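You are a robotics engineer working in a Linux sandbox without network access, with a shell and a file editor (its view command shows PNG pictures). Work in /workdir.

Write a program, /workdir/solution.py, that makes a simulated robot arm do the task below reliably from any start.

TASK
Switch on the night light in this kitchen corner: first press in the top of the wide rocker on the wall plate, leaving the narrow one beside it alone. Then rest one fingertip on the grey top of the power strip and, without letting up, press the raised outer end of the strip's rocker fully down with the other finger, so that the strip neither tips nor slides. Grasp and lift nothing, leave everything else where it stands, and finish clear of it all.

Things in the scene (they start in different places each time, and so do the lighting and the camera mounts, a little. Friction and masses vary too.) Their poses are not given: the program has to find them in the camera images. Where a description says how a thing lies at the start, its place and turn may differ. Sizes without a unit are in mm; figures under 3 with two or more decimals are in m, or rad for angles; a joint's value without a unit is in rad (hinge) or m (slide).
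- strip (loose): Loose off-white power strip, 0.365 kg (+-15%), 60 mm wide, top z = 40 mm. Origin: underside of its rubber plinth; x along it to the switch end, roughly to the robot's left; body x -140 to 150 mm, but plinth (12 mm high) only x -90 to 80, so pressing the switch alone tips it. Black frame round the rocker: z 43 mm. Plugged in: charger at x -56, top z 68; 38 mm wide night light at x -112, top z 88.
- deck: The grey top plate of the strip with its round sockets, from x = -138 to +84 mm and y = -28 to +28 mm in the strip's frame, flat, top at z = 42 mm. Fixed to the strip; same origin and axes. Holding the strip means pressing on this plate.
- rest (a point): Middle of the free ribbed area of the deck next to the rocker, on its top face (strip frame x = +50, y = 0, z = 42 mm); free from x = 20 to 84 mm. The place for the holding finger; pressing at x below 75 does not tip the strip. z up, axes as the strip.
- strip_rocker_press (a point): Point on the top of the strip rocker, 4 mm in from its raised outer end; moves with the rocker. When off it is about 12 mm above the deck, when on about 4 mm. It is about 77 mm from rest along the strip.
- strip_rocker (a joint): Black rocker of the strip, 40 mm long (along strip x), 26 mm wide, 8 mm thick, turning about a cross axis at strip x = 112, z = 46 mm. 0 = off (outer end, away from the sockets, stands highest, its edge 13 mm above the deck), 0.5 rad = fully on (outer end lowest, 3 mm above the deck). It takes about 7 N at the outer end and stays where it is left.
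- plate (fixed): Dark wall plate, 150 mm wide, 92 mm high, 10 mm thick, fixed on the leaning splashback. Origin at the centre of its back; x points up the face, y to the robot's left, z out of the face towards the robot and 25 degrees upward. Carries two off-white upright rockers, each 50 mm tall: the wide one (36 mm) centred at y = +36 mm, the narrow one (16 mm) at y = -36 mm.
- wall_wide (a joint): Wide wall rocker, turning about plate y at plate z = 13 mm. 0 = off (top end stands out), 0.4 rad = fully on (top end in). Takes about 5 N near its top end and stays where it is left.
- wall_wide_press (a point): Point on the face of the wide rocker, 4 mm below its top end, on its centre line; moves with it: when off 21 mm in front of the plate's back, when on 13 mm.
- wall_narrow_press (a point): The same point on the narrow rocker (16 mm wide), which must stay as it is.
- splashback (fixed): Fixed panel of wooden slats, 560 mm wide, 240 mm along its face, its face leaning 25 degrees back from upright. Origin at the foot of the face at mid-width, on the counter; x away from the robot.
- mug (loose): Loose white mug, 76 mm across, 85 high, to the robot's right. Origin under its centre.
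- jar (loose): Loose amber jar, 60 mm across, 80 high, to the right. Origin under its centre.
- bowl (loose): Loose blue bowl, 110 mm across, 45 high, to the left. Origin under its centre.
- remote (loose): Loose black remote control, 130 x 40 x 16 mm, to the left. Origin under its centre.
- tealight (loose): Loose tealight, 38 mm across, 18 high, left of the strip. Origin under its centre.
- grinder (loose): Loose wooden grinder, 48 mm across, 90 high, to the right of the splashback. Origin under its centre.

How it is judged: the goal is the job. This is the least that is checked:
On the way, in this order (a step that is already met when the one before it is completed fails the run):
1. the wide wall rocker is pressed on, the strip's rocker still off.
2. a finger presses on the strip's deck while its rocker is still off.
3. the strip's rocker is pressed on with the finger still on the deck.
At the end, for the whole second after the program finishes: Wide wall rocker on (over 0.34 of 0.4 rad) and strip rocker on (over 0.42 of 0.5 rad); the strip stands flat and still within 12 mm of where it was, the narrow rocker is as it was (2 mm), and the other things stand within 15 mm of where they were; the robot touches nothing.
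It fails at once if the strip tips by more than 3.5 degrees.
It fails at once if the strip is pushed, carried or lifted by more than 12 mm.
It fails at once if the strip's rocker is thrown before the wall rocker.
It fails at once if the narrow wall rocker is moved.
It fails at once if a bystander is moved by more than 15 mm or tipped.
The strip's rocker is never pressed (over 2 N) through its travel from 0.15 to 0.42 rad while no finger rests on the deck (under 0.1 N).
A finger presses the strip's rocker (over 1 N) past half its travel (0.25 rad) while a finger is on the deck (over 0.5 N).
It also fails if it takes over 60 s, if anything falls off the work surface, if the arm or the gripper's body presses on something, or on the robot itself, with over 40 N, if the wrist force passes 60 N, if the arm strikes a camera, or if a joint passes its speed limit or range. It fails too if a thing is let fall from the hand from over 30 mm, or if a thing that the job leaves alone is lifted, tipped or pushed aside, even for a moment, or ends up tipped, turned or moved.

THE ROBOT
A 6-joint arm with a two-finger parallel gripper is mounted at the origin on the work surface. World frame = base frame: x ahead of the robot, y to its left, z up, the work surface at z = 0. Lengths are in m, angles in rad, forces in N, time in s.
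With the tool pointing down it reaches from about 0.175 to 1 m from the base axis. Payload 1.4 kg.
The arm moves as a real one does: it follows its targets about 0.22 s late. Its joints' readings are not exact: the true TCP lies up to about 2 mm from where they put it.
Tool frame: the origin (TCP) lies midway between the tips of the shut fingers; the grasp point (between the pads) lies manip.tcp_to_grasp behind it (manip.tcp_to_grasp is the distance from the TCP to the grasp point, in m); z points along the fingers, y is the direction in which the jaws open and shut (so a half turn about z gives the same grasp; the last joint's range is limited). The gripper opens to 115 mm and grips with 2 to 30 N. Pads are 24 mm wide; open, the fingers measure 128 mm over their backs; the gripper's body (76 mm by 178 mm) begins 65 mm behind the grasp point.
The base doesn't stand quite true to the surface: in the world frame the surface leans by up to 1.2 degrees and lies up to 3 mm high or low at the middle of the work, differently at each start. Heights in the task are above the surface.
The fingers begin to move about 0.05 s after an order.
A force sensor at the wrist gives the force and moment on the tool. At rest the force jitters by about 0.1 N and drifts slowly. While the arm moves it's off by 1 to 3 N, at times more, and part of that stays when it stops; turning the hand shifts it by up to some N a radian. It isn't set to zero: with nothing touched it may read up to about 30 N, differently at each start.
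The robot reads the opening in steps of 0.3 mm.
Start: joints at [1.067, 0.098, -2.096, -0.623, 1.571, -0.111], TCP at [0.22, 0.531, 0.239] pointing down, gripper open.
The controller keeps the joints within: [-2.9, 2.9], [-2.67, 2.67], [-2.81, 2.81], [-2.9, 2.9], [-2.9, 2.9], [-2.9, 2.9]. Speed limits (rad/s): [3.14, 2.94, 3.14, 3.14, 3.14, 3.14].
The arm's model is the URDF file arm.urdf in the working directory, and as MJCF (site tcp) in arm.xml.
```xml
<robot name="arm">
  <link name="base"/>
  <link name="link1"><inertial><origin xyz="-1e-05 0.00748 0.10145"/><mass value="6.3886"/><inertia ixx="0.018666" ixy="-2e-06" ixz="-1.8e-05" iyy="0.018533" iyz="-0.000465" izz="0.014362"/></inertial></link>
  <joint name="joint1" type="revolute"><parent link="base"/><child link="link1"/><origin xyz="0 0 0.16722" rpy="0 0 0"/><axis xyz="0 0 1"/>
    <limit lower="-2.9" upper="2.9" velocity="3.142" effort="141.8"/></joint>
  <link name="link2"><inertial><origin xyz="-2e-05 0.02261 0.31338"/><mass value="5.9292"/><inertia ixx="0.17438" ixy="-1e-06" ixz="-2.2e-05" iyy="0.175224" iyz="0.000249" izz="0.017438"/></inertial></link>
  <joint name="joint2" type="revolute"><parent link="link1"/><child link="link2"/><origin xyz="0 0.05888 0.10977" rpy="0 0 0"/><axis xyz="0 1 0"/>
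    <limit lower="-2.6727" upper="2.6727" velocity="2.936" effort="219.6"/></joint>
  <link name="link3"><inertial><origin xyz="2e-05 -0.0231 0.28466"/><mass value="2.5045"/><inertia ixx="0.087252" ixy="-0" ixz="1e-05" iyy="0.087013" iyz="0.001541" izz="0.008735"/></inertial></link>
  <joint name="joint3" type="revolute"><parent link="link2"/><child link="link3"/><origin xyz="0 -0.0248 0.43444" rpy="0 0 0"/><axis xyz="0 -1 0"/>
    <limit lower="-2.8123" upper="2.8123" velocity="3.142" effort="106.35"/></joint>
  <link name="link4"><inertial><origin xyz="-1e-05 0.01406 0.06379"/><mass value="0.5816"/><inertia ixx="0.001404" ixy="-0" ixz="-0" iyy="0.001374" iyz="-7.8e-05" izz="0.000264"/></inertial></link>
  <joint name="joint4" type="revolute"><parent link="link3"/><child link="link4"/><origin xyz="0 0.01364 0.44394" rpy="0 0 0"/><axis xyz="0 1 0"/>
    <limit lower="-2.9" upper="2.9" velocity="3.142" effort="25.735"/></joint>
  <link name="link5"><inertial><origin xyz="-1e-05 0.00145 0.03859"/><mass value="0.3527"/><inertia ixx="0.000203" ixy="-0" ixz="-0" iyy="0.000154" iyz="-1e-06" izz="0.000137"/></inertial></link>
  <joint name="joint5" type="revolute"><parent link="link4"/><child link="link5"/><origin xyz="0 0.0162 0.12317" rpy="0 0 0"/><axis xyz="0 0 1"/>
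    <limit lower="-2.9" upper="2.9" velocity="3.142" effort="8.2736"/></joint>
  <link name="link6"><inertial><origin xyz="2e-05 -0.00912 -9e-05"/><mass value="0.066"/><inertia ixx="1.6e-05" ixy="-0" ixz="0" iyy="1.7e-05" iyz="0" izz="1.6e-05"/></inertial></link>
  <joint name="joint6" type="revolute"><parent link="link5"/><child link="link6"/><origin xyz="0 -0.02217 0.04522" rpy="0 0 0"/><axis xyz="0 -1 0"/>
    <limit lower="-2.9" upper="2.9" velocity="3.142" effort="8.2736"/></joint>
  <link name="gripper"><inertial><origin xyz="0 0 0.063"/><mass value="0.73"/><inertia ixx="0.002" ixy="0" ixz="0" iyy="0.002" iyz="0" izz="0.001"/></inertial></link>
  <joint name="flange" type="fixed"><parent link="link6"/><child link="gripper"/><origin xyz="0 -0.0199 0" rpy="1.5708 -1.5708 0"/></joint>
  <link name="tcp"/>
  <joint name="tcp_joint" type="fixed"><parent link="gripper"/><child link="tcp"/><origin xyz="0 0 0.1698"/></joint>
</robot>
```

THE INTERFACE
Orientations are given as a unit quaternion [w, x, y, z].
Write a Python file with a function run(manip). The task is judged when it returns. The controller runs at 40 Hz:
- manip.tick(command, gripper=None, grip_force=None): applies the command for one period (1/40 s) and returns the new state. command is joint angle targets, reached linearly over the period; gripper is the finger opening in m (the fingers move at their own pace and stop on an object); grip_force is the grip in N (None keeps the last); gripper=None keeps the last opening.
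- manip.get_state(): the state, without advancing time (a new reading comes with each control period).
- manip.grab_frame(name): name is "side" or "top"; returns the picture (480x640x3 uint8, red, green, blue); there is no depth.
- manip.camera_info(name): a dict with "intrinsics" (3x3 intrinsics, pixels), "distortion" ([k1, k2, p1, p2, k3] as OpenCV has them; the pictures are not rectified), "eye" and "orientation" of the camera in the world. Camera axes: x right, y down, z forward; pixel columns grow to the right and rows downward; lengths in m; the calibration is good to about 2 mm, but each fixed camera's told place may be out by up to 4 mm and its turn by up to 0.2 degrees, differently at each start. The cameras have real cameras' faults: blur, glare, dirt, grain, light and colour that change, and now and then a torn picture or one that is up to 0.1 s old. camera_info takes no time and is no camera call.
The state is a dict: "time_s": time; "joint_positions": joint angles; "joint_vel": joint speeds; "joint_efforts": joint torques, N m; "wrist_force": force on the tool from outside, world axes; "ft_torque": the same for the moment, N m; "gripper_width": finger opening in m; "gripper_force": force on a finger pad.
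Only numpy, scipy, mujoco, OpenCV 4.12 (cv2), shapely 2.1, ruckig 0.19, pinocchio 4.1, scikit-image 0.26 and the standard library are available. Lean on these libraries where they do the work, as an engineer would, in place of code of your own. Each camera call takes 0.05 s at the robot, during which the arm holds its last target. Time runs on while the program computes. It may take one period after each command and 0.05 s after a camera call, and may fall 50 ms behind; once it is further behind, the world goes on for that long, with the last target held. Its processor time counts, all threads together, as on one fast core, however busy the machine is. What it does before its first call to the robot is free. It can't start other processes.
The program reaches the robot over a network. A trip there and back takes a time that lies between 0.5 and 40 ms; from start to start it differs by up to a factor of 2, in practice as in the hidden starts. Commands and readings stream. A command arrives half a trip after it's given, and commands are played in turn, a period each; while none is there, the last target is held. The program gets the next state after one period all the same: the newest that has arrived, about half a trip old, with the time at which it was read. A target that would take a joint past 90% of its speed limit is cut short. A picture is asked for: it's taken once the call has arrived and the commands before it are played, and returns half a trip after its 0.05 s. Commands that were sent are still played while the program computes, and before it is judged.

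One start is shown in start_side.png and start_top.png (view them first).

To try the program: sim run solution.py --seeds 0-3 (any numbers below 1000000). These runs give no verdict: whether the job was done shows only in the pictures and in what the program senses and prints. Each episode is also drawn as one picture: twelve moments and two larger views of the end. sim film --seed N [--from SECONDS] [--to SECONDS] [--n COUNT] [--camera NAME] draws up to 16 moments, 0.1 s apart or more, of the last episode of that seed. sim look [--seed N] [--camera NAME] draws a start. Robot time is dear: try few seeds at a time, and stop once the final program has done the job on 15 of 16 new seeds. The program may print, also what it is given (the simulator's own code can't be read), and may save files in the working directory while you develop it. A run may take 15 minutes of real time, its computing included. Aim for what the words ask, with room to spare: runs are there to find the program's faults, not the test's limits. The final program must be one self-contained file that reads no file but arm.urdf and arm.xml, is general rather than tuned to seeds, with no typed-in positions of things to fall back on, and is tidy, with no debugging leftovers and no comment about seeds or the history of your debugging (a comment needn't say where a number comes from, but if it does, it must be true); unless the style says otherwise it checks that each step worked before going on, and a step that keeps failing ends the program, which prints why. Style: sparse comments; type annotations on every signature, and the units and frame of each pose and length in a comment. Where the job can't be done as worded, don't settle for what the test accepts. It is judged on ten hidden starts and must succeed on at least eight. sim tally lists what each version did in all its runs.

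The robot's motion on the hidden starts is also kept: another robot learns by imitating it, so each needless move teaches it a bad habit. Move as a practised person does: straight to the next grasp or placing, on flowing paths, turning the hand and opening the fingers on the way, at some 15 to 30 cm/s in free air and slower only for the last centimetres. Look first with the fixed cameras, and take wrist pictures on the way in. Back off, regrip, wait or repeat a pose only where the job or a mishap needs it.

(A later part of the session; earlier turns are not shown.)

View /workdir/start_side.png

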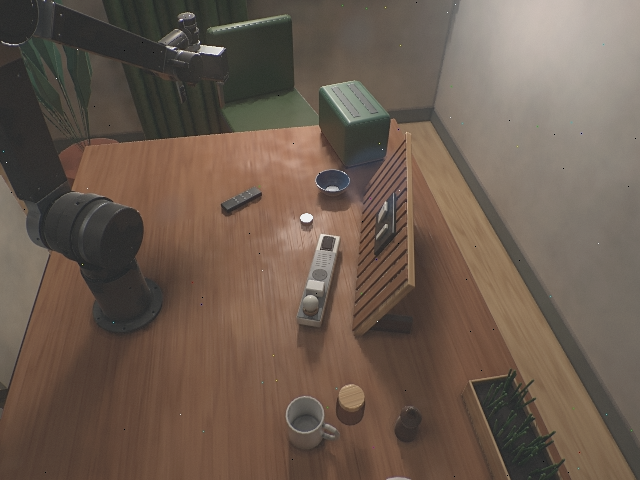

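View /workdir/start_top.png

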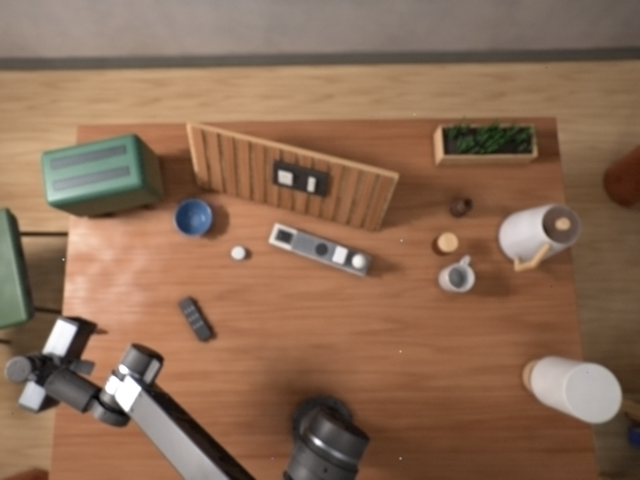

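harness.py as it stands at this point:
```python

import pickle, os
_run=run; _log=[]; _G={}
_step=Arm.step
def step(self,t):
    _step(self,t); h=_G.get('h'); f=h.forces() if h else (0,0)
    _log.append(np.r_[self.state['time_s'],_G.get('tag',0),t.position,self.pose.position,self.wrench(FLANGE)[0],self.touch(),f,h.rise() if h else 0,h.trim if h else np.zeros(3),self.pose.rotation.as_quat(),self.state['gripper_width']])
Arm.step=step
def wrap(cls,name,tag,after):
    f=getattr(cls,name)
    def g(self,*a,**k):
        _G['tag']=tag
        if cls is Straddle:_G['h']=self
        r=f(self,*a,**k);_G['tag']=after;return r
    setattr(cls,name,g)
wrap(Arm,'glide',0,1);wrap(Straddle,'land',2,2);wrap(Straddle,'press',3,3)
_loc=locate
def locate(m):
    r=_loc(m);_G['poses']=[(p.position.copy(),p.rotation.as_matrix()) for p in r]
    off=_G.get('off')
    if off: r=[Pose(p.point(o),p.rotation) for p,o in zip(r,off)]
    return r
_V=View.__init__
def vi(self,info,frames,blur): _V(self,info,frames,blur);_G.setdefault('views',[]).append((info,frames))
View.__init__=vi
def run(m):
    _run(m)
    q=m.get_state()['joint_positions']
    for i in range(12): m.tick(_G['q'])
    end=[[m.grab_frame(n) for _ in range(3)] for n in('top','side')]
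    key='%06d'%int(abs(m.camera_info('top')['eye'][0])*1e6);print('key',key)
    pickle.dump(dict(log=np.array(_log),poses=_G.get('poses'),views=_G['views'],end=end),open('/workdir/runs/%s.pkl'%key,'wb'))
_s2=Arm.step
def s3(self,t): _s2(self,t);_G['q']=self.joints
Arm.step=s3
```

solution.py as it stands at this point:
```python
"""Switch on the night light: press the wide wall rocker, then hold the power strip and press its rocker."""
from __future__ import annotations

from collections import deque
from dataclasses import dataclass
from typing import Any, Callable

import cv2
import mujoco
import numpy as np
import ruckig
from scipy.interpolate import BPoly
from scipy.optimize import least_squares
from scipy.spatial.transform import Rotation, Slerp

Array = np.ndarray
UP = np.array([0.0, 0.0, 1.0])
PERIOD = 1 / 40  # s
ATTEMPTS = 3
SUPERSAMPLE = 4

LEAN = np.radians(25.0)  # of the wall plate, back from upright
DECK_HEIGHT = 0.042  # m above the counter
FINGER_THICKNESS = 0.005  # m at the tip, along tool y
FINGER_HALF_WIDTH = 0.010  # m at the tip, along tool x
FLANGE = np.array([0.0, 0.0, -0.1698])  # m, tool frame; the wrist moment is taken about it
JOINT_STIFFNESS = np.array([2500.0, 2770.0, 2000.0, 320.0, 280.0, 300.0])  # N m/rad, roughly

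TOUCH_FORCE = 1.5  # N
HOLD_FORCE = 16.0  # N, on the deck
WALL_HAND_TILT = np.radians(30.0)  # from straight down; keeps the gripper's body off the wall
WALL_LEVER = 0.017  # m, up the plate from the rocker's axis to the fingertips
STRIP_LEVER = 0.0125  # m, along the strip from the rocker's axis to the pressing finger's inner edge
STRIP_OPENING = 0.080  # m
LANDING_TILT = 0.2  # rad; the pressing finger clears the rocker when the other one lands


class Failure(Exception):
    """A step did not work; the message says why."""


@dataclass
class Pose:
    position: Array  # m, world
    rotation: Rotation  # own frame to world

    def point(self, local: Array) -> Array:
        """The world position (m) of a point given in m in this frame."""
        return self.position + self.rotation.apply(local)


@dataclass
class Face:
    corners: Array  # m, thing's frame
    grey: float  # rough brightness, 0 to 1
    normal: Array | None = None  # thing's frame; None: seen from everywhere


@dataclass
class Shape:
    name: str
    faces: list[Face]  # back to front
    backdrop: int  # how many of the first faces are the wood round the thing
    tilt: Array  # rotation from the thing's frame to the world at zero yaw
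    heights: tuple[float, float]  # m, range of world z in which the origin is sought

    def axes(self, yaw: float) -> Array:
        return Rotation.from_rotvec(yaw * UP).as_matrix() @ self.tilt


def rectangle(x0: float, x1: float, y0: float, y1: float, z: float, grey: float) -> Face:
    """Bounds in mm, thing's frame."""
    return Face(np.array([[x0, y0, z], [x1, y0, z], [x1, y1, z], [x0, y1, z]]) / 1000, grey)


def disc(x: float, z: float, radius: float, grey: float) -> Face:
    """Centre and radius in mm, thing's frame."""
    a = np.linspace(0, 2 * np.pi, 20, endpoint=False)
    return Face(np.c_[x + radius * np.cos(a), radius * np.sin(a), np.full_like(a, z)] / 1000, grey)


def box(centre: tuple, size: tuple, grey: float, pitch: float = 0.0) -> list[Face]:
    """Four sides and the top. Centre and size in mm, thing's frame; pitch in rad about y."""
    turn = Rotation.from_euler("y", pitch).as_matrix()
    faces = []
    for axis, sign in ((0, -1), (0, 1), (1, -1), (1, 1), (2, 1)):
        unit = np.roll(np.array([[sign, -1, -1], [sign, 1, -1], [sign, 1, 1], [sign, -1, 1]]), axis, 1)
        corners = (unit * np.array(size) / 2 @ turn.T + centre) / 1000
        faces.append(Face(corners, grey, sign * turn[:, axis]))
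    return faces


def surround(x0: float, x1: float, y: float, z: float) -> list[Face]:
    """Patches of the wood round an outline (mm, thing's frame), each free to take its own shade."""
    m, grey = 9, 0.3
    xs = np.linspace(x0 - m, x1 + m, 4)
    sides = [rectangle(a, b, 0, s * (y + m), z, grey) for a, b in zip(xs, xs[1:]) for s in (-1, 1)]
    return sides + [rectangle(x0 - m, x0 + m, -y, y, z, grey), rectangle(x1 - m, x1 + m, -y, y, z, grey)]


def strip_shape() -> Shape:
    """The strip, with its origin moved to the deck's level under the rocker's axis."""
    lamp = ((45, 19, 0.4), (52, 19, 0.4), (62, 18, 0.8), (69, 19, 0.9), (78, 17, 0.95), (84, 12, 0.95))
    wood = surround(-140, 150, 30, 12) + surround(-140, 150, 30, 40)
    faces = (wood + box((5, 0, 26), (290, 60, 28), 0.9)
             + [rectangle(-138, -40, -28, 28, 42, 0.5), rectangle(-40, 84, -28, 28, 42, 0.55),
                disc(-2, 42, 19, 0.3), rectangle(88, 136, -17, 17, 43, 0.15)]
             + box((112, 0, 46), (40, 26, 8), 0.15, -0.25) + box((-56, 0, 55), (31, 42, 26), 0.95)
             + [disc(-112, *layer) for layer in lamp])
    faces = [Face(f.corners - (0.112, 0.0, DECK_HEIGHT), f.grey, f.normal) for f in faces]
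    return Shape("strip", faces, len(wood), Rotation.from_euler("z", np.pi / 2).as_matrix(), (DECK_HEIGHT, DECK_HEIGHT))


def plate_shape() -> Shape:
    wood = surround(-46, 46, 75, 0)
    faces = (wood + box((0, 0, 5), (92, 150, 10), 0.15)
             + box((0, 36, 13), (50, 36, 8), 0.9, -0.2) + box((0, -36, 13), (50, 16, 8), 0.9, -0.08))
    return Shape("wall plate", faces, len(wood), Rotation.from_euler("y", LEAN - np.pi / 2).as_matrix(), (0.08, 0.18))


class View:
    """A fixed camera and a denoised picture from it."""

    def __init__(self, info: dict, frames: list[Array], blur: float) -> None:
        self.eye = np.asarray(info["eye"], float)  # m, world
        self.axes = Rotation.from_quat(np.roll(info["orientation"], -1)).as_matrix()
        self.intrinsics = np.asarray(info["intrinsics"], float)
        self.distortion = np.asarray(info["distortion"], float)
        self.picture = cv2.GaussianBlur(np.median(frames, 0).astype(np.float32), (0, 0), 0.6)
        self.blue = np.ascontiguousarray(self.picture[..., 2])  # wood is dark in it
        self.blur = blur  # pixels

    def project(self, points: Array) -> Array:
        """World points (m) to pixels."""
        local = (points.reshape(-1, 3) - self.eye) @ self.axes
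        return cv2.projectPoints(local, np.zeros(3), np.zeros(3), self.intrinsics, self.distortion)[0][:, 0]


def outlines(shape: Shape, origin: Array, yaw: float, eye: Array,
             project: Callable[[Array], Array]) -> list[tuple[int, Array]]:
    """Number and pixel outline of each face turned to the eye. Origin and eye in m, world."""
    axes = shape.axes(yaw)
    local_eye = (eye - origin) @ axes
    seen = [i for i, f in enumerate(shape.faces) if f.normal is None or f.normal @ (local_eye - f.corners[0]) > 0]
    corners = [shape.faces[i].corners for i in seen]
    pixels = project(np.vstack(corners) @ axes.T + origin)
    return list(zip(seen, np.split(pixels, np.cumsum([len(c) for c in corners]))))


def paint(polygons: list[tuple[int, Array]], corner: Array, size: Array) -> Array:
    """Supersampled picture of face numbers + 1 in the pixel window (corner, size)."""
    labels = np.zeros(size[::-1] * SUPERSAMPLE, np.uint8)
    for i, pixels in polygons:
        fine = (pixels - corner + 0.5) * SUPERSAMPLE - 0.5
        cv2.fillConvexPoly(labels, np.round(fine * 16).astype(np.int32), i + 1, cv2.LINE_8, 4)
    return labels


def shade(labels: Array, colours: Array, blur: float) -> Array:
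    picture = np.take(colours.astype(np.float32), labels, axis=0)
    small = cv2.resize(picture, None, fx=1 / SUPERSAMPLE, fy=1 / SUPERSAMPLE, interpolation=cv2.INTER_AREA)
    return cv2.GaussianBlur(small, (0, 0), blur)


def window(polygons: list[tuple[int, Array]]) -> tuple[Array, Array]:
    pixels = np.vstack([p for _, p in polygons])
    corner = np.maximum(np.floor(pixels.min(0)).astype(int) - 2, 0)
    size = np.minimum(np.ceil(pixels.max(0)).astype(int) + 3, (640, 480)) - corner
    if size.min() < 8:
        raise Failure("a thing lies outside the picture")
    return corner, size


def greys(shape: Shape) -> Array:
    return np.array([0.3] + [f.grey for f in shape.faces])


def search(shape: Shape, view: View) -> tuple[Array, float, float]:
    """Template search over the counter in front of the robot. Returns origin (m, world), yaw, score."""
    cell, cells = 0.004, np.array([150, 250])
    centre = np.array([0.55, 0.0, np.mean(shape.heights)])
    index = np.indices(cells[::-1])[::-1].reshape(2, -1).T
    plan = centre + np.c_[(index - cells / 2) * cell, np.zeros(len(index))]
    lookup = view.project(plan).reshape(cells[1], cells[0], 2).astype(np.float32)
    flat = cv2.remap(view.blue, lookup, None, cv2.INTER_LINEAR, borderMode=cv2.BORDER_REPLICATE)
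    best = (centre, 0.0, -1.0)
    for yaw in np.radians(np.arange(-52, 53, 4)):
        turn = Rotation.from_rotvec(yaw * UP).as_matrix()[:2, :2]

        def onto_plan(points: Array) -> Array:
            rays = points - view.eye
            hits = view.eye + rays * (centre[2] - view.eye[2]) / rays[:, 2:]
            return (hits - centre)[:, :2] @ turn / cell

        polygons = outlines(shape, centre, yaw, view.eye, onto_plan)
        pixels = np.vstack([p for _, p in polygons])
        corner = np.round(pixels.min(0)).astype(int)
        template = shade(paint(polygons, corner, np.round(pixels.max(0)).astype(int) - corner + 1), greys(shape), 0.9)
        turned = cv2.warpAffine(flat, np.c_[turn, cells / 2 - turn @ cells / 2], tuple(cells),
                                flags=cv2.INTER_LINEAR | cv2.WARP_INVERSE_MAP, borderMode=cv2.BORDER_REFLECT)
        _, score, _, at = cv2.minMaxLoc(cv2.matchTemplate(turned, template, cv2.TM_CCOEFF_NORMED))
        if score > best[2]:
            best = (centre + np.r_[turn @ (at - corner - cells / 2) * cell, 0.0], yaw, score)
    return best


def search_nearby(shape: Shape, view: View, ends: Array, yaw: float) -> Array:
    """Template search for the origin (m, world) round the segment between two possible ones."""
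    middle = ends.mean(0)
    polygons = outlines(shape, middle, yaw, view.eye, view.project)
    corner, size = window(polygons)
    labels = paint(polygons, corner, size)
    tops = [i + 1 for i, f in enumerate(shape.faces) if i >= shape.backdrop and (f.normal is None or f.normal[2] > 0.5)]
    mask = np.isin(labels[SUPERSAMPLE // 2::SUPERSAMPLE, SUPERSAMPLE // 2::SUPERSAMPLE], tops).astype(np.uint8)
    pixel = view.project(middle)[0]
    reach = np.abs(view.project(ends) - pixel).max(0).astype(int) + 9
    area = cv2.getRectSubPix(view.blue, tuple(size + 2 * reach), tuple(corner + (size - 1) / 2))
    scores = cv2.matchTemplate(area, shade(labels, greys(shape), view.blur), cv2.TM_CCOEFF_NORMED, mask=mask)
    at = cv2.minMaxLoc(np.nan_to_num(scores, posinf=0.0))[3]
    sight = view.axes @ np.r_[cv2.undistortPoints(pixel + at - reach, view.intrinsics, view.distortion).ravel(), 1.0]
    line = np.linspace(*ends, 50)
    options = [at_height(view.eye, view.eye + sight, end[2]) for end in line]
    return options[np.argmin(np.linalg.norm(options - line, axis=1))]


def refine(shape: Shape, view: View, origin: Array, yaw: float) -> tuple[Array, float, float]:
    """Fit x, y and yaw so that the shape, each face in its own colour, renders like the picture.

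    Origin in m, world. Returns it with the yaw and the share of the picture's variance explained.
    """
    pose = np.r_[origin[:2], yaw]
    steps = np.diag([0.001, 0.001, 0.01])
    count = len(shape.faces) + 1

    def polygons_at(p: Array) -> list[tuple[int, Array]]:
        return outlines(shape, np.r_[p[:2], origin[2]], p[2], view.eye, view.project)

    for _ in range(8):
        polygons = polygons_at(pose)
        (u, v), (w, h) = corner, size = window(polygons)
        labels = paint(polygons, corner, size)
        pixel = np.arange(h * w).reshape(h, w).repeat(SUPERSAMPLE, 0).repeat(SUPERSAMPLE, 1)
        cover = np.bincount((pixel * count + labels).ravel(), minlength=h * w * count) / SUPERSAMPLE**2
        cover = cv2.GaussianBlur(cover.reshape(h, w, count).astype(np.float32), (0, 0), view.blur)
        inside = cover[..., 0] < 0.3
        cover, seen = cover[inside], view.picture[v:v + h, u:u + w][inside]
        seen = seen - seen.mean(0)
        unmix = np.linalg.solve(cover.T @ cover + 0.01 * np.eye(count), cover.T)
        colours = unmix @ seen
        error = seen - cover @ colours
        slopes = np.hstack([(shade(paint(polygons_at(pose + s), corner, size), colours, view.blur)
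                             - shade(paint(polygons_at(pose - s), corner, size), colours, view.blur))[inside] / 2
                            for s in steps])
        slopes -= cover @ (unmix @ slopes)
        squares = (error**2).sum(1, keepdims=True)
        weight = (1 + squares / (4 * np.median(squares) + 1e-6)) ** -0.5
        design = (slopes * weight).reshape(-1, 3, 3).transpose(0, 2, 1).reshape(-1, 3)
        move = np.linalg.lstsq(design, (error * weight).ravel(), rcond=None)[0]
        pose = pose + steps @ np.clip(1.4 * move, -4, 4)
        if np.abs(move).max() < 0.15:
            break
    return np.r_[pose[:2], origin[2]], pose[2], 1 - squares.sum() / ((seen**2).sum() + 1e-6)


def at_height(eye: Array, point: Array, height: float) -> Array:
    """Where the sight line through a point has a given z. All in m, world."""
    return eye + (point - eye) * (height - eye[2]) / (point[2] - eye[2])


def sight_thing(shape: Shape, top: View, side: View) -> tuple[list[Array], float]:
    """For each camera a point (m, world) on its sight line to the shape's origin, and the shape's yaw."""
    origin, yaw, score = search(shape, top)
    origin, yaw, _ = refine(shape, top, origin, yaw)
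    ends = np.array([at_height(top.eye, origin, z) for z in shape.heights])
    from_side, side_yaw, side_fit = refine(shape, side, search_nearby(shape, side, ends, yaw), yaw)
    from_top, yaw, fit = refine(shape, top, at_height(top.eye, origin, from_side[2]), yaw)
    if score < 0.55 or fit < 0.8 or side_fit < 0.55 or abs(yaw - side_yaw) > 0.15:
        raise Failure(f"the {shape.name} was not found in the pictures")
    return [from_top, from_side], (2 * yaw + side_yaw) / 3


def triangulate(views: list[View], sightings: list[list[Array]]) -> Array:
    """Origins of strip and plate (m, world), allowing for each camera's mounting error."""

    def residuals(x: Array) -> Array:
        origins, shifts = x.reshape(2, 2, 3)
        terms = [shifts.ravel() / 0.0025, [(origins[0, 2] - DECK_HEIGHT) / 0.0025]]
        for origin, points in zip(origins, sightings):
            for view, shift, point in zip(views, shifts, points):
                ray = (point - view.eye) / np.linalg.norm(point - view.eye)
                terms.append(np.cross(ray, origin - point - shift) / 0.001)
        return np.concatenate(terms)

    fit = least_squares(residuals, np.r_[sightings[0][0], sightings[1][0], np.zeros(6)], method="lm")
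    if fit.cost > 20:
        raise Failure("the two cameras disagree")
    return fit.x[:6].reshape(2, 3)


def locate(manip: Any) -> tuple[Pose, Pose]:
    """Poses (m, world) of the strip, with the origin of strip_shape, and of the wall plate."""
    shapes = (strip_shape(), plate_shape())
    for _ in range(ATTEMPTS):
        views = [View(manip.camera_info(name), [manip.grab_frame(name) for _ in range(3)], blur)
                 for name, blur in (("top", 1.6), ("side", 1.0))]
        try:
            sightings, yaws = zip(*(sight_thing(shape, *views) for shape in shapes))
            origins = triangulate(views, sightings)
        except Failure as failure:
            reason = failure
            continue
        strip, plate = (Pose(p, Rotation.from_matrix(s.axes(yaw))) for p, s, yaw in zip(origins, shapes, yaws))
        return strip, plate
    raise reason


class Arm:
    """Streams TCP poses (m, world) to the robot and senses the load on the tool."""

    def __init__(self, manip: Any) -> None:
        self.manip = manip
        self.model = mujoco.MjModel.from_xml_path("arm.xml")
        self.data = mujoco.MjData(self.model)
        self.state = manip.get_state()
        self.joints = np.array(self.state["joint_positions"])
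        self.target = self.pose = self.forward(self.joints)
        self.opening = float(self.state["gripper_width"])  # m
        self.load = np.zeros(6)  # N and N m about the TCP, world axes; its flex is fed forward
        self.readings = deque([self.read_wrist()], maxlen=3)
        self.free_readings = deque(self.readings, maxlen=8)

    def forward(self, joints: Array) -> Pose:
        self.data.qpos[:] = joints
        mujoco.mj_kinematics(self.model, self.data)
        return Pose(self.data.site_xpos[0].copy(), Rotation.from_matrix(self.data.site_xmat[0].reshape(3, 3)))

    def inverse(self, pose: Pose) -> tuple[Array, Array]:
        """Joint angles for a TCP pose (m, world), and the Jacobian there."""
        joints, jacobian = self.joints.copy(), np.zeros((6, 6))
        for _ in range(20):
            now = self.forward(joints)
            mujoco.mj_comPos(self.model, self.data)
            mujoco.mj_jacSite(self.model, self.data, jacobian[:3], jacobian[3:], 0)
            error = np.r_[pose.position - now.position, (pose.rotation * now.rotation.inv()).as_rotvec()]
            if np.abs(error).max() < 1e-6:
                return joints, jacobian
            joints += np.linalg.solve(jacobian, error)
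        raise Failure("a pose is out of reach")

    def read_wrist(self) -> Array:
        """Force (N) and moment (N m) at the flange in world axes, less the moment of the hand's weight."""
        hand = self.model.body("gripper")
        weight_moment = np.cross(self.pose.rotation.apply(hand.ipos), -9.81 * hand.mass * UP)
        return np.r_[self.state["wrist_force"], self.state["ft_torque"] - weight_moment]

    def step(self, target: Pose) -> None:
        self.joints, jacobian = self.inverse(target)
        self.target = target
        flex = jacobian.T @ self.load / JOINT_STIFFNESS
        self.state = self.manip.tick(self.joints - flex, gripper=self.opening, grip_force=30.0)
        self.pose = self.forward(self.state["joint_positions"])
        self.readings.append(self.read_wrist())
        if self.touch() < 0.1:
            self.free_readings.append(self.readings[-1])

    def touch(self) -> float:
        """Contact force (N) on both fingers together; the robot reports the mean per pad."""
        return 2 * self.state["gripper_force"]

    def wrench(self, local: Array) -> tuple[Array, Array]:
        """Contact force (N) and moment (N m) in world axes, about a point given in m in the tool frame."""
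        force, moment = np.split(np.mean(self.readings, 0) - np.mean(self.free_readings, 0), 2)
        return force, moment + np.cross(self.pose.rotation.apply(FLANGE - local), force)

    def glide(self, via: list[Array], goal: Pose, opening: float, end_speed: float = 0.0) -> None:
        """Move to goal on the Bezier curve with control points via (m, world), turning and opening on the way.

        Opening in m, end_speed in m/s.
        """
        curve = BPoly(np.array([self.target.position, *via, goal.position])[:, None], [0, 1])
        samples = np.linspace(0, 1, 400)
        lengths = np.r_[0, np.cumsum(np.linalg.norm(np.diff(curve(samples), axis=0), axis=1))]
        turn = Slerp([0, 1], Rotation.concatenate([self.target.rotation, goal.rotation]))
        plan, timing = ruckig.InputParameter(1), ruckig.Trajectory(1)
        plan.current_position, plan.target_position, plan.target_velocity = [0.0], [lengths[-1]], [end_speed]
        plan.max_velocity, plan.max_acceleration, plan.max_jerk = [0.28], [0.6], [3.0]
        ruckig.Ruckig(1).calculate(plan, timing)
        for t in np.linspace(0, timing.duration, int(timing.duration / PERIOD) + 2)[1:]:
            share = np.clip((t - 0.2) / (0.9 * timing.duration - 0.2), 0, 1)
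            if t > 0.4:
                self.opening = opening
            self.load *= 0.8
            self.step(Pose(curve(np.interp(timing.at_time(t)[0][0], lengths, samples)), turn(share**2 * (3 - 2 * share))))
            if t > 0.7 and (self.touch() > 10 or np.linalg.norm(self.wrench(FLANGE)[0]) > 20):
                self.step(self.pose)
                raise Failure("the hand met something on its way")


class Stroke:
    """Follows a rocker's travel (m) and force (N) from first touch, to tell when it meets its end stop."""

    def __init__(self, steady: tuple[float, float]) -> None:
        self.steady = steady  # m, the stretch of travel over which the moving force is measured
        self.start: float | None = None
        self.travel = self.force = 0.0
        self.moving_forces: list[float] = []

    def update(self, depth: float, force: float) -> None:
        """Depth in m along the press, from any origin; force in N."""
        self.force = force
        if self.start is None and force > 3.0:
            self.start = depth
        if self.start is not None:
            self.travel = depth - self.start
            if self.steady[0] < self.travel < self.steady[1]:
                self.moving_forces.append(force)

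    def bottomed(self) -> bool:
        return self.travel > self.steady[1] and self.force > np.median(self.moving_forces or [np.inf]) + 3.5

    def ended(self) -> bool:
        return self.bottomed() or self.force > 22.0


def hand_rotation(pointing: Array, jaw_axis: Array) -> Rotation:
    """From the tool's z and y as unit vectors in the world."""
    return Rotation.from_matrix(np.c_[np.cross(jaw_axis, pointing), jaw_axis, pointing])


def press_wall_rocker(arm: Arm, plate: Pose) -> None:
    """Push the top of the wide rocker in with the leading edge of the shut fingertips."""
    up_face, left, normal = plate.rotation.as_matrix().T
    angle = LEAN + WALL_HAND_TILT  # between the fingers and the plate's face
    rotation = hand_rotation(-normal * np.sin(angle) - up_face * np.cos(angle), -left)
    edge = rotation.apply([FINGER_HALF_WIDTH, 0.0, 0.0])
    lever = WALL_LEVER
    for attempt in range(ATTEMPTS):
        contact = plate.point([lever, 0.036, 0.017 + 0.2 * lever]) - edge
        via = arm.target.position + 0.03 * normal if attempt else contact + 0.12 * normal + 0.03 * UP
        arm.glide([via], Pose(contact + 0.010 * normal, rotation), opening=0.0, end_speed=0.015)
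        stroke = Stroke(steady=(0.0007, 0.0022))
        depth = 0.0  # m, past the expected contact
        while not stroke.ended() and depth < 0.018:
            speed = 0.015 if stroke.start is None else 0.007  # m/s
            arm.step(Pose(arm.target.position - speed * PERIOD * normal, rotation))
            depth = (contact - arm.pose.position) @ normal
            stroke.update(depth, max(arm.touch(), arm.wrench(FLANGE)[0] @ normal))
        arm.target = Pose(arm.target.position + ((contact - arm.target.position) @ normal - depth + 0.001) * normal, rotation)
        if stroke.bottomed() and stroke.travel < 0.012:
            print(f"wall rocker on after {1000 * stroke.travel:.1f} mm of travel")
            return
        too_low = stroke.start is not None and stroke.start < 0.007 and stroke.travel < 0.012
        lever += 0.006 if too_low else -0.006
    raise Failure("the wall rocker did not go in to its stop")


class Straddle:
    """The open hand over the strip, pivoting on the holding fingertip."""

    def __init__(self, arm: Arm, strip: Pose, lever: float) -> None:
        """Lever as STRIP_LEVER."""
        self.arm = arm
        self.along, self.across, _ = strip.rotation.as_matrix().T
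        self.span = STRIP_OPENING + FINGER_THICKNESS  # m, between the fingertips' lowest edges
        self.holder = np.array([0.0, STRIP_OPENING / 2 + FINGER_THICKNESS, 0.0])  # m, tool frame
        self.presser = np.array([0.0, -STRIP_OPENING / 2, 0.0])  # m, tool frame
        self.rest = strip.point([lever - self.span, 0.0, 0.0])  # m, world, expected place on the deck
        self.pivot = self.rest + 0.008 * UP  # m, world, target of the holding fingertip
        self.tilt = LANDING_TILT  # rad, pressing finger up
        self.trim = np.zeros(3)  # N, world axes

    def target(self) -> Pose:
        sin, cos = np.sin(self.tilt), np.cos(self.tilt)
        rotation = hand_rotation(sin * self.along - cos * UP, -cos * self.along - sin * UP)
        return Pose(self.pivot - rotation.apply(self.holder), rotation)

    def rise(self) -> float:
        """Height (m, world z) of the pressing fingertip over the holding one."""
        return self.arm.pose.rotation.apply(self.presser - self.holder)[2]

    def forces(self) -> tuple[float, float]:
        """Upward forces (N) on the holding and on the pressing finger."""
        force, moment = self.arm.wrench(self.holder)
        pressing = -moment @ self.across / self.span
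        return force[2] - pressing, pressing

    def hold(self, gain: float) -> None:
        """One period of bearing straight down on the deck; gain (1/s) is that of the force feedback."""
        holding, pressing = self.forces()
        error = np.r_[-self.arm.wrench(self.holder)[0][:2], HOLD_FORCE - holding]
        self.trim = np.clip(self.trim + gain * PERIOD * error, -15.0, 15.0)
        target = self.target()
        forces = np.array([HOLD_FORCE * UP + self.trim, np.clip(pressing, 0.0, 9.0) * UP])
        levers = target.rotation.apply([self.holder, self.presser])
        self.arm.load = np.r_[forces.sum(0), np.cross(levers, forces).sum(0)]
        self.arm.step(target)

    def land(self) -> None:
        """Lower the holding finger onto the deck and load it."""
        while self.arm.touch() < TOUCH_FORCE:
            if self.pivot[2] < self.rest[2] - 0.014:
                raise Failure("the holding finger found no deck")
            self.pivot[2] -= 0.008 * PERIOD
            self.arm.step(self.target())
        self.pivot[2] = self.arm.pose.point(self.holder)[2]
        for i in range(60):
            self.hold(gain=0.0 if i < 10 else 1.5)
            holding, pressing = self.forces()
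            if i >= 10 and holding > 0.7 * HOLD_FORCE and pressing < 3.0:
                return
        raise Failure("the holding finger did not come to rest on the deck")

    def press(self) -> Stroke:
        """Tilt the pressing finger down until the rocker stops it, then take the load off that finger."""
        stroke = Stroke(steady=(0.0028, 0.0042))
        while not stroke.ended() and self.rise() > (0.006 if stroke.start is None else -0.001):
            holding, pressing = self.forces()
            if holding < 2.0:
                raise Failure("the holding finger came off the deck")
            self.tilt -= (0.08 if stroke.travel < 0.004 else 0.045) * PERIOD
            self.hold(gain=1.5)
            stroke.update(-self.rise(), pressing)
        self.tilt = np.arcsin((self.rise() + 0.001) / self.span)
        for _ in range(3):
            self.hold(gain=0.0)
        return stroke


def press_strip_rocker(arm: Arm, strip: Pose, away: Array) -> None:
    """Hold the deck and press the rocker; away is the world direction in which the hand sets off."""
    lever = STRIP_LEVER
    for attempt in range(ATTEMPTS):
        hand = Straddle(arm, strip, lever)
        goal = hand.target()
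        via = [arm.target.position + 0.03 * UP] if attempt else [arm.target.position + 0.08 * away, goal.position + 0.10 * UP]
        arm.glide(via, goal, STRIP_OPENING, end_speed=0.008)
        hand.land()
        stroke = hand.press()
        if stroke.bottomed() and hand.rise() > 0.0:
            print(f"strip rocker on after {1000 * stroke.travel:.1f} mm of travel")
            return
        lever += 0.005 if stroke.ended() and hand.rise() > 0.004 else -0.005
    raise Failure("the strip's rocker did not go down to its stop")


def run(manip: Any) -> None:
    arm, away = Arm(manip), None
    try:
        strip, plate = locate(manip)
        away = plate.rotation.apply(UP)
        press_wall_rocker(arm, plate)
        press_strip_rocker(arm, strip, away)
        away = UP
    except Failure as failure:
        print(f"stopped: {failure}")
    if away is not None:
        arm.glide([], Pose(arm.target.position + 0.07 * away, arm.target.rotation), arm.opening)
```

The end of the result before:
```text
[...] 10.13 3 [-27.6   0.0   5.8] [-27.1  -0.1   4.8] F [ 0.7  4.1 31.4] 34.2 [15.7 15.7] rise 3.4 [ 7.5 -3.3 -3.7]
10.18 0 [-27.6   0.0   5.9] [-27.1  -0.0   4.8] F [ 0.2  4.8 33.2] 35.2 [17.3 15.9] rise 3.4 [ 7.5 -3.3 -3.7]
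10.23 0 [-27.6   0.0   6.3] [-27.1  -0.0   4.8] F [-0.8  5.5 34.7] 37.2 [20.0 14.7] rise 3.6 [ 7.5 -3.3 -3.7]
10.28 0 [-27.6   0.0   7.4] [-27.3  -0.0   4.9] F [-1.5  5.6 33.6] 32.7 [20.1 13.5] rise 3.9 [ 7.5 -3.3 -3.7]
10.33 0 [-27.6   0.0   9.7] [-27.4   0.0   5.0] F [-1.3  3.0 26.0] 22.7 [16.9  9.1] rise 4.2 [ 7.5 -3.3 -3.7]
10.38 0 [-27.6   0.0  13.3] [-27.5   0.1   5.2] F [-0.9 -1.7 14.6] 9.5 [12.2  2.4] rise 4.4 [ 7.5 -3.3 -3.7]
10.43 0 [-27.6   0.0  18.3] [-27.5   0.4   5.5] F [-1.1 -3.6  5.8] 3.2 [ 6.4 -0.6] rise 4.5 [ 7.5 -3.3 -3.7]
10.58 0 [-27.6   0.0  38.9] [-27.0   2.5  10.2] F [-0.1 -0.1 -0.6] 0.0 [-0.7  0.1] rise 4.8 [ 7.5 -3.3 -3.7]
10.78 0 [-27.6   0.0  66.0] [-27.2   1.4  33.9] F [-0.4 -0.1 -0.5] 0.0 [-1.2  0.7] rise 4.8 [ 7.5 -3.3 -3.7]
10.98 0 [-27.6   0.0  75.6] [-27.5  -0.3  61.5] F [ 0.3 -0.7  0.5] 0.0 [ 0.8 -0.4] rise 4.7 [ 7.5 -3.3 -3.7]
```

```bash
cd /workdir; python - <<'E'
s=open('solution.py').read()
s=s.replace("self.pivot[2] -= 0.008 * PERIOD","self.pivot[2] -= LANDING_SPEED * PERIOD").replace("STRIP_OPENING, end_speed=0.008","STRIP_OPENING, LANDING_SPEED")
s=s.replace("when the other one lands\n","when the other one lands\nLANDING_SPEED = 0.0065  # m/s; the arm is stiff and stops late\n")
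s=s.replace("self.rest + 0.008 * UP","self.rest + 0.007 * UP")
s=s.replace("self.arm.pose.point(self.holder)[2]\n","self.arm.pose.point(self.holder)[2] + 0.0002\n")
s=s.replace("        ruckig.Ruckig(1).calculate(plan, timing)\n","        ruckig.Ruckig(1).calculate(plan, timing)\n        free_force = np.mean(self.free_readings, 0)[:3]\n")
s=s.replace("np.linalg.norm(self.wrench(FLANGE)[0]) > 20","np.linalg.norm(self.readings[-1][:3] - free_force) > 25")
a=s.index("def run(")
s=s[:a]+'''def run(manip: Any) -> None:
    arm = Arm(manip)
    try:
        strip, plate = locate(manip)
        away = plate.rotation.apply(UP)
        try:
            press_wall_rocker(arm, plate)
            press_strip_rocker(arm, strip, away)
            away = UP
        finally:
            arm.glide([], Pose(arm.target.position + 0.08 * away, arm.target.rotation), arm.opening)
    except Failure as failure:
        print(f"stopped: {failure}")
'''
open('solution.py','w').write(s)
h=open('harness.py').read()
h=h.replace("    for i in range(12): m.tick","    n=len(_log);a=Arm(m);a.glide([],Pose(a.target.position+np.array([-.08,.2,.1]),a.target.rotation),a.opening);del _log[n:]\n    for i in range(12): m.tick")
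open('harness.py','w').write(h)
E
cat > chk.py <<'E'
import pickle,sys
from solution import *
import solution as S
np.set_printoptions(precision=1,suppress=True,linewidth=200)
def strip_with(p):
    sh=strip_shape();k=sh.backdrop+9
    sh.faces[k:k+5]=[Face(f.corners-(0.112,0,0.042),f.grey,f.normal) for f in box((112,0,46),(40,26,8),.15,p)];return sh
def plate_with(p,n=-.08):
    sh=plate_shape();k=sh.backdrop+5
    sh.faces[k:]=box((0,36,13),(50,36,8),.9,p)+box((0,-36,13),(50,16,8),.9,n);return sh
tiles=[]
for key in sys.argv[1:]:
    d=pickle.load(open('runs/%s.pkl'%key,'rb'));L=d['log']
    (so,sA),(po,pA)=d['poses'];sy=np.arctan2(sA[1,0],sA[0,0])-np.pi/2;py=np.arctan2(-pA[0,1],pA[1,1])
    V=[[View(d['views'][c][0],fr,b) for fr in(d['views'][c][1],d['end'][c])] for c,b in((0,1.6),(1,1.0))]
    def fit(sh,v,o,y):
        o,y,_=refine(sh,v,o,y);return refine(sh,v,o,y)
    a=fit(strip_with(-.25),V[0][0],so,sy);b=fit(strip_with(.25),V[0][1],so,sy)
    ps=np.arange(-.25,.26,.05)
    def ang(mk,o,y,t):
        out=0
        for c in(0,1):
            o1,y1,_=fit(mk(0),V[c][t],o,y)
            out=out+np.log([1-refine(mk(p),V[c][t],o1,y1)[2] for p in ps])
        return ps[np.argmin(out)]
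    P=L[L[:,1]==3];H=L[L[:,1]>=2]
    # hand clearance to the wall
    pts=np.array([[x,y,z] for x in(-.038,.038) for y in np.linspace(-.089,.089,9) for z in(-.0765,-.11,-.15)])
    body=np.array([(Rotation.from_quat(r[18:22]).apply(pts)+r[5:8]-po)@pA for r in L]).reshape(-1,3)
    body=body[body[:,0]<.10];cl=(body[:,2]-.022*((abs(body[:,0])<.05)&(abs(body[:,1])<.08))).min()
    W=L[(L[:,1]==1)&(L[:,11]>3)];land=L[(L[:,1]==2)&(L[:,11]>1.5)]
    print(key,'shift',(b[0]-a[0])[:2]*1e3,'%.1f deg'%np.degrees(b[1]-a[1]),'wall %.2f>%.2f'%(ang(plate_with,po,py,0),ang(plate_with,po,py,1)),'clear %.0f'%(cl*1e3),
      'wallF %.1f z %.1f'%(np.median(W[:,11]),((W[0,5:8]-po)@pA)[2]*1e3),'deck z %.1f'%((land[0,7]-so[2])*1e3-8.9),'hold %.1f-%.1f'%(P[:,12].min(),H[:,12].max()),'lat %.1f/%.1f'%(np.hypot(H[:,8],H[:,9]).max(),np.hypot(P[20:,8],P[20:,9]).max()),
      'press %.1f max %.1f'%(np.median(P[P[:,13]>3,13]),L[:,13].max()),'rise %.1f>%.1f'%(P[P[:,13]>3,14][0]*1e3,P[-4,14]*1e3))
    col=[]
    for t in(0,1):
        im=np.median(d['end'][1] if t else d['views'][1][1],0).astype('uint8');u=V[1][0].project(so)[0]
        col.append(cv2.resize(cv2.getRectSubPix(im,(36,36),tuple(np.round(u)+.5)),None,fx=7,fy=7,interpolation=cv2.INTER_CUBIC))
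    for t in(0,1):
        im=np.median(d['end'][1] if t else d['views'][1][1],0).astype('uint8');u=V[1][0].project(po)[0]
        col.append(cv2.resize(cv2.getRectSubPix(im,(63,63),tuple(np.round(u))),None,fx=4,fy=4,interpolation=cv2.INTER_CUBIC))
    tiles.append(np.vstack(col))
cv2.imwrite('pics/C.png',np.hstack(tiles)[...,::-1])
E
cat solution.py harness.py > t.py; sim run t.py --seeds 0-3 | tee out.txt;  sim run t.py --seeds 6-8 | tee -a out.txt; OMP_NUM_THREADS=1 python chk.py $(grep key out.txt | awk '{print $2}')
```

View /workdir/pics/C.png

```text
seed 0: ran (15.07 s, 0.17 s of it while the program computed)
  peaks (forces smoothed over 0.04 s; joint_speed as a share of its limit): {'wrist_N': 35.07, 'joint_speed': 0.2}
  printed:
    wall rocker on after 7.4 mm of travel
    strip rocker on after 8.5 mm of travel
    key 326363
seed 1: ran (15.17 s, 0.05 s of it while the program computed)
  peaks (forces smoothed over 0.04 s; joint_speed as a share of its limit): {'wrist_N': 33.99, 'joint_speed': 0.2}
  printed:
    wall rocker on after 7.1 mm of travel
    strip rocker on after 9.2 mm of travel
    key 331944
seed 2: ran (15.14 s, 0.17 s of it while the program computed)
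  peaks (forces smoothed over 0.04 s; joint_speed as a share of its limit): {'wrist_N': 37.48, 'joint_speed': 0.3}
  printed:
    wall rocker on after 8.0 mm of travel
    strip rocker on after 7.8 mm of travel
    key 316102
seed 3: ran (15.77 s, 0.1 s of it while the program computed)
  peaks (forces smoothed over 0.04 s; joint_speed as a share of its limit): {'wrist_N': 39.04, 'joint_speed': 0.28}
  printed:
    wall rocker on after 8.3 mm of travel
    strip rocker on after 6.7 mm of travel
    key 308624
seed 0 drawn, picture: /workdir/pics/film_18_0.png
seed 1 drawn, picture: /workdir/pics/film_18_1.png
seed 2 drawn, picture: /workdir/pics/film_18_2.png
seed 3 drawn, picture: /workdir/pics/film_18_3.png
4 run
seed 6: ran (14.72 s, 0.17 s of it while the program computed)
  peaks (forces smoothed over 0.04 s; joint_speed as a share of its limit): {'wrist_N': 36.15, 'joint_speed': 0.25}
  printed:
    wall rocker on after 8.3 mm of travel
    strip rocker on after 7.8 mm of travel
    key 365874
seed 7: ran (14.97 s, 0.07 s of it while the program computed)
  peaks (forces smoothed over 0.04 s; joint_speed as a share of its limit): {'wrist_N': 35.35, 'joint_speed': 0.22}
  printed:
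    wall rocker on after 7.0 mm of travel
    strip rocker on after 8.0 mm of travel
    key 296469
seed 8: ran (14.85 s, 0.08 s of it while the program computed)
  peaks (forces smoothed over 0.04 s; joint_speed as a share of its limit): {'wrist_N': 37.42, 'joint_speed': 0.23}
  printed:
    wall rocker on after 6.6 mm of travel
    strip rocker on after 6.6 mm of travel
    key 350651
seed 6 drawn, picture: /workdir/pics/film_21_6.png
seed 7 drawn, picture: /workdir/pics/film_21_7.png
seed 8 drawn, picture: /workdir/pics/film_21_8.png
3 run
326363 shift [-0.5 -1.6] 0.5 deg wall -0.20>0.25 clear 63 wallF 6.6 z 29.5 deck z 3.5 hold 8.6-21.9 lat 9.9/2.9 press 10.4 max 17.4 rise 13.1>4.4
331944 shift [ 0.3 -0.3] -0.1 deg wall -0.20>0.20 clear 61 wallF 7.3 z 26.9 deck z 2.6 hold 8.5-22.0 lat 9.4/3.4 press 7.3 max 14.0 rise 12.4>3.0
316102 shift [ 0.4 -0.4] -0.1 deg wall -0.20>0.15 clear 64 wallF 5.7 z 31.5 deck z -1.6 hold 9.0-20.9 lat 9.4/4.3 press 10.9 max 19.8 rise 13.0>5.0
308624 shift [-0.1 -0.8] 0.1 deg wall -0.20>0.10 clear 59 wallF 6.0 z 25.9 deck z -3.0 hold 10.2-22.6 lat 11.1/4.2 press 12.7 max 20.4 rise 11.9>5.1
365874 shift [ 0.2 -0.8] 0.2 deg wall -0.20>0.25 clear 51 wallF 5.7 z 26.2 deck z 1.5 hold 9.5-19.5 lat 8.8/4.2 press 10.4 max 17.8 rise 12.4>4.5
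296469 shift [-0.1 -0.3] -0.1 deg wall -0.20>0.15 clear 60 wallF 7.1 z 25.8 deck z 2.0 hold 7.6-22.8 lat 11.0/3.4 press 9.6 max 16.8 rise 13.0>4.8
350651 shift [-0.4 -1.6] 0.1 deg wall -0.20>0.15 clear 63 wallF 7.8 z 28.9 deck z 0.8 hold 7.6-18.1 lat 7.6/3.7 press 12.9 max 18.2 rise 10.9>4.1
```

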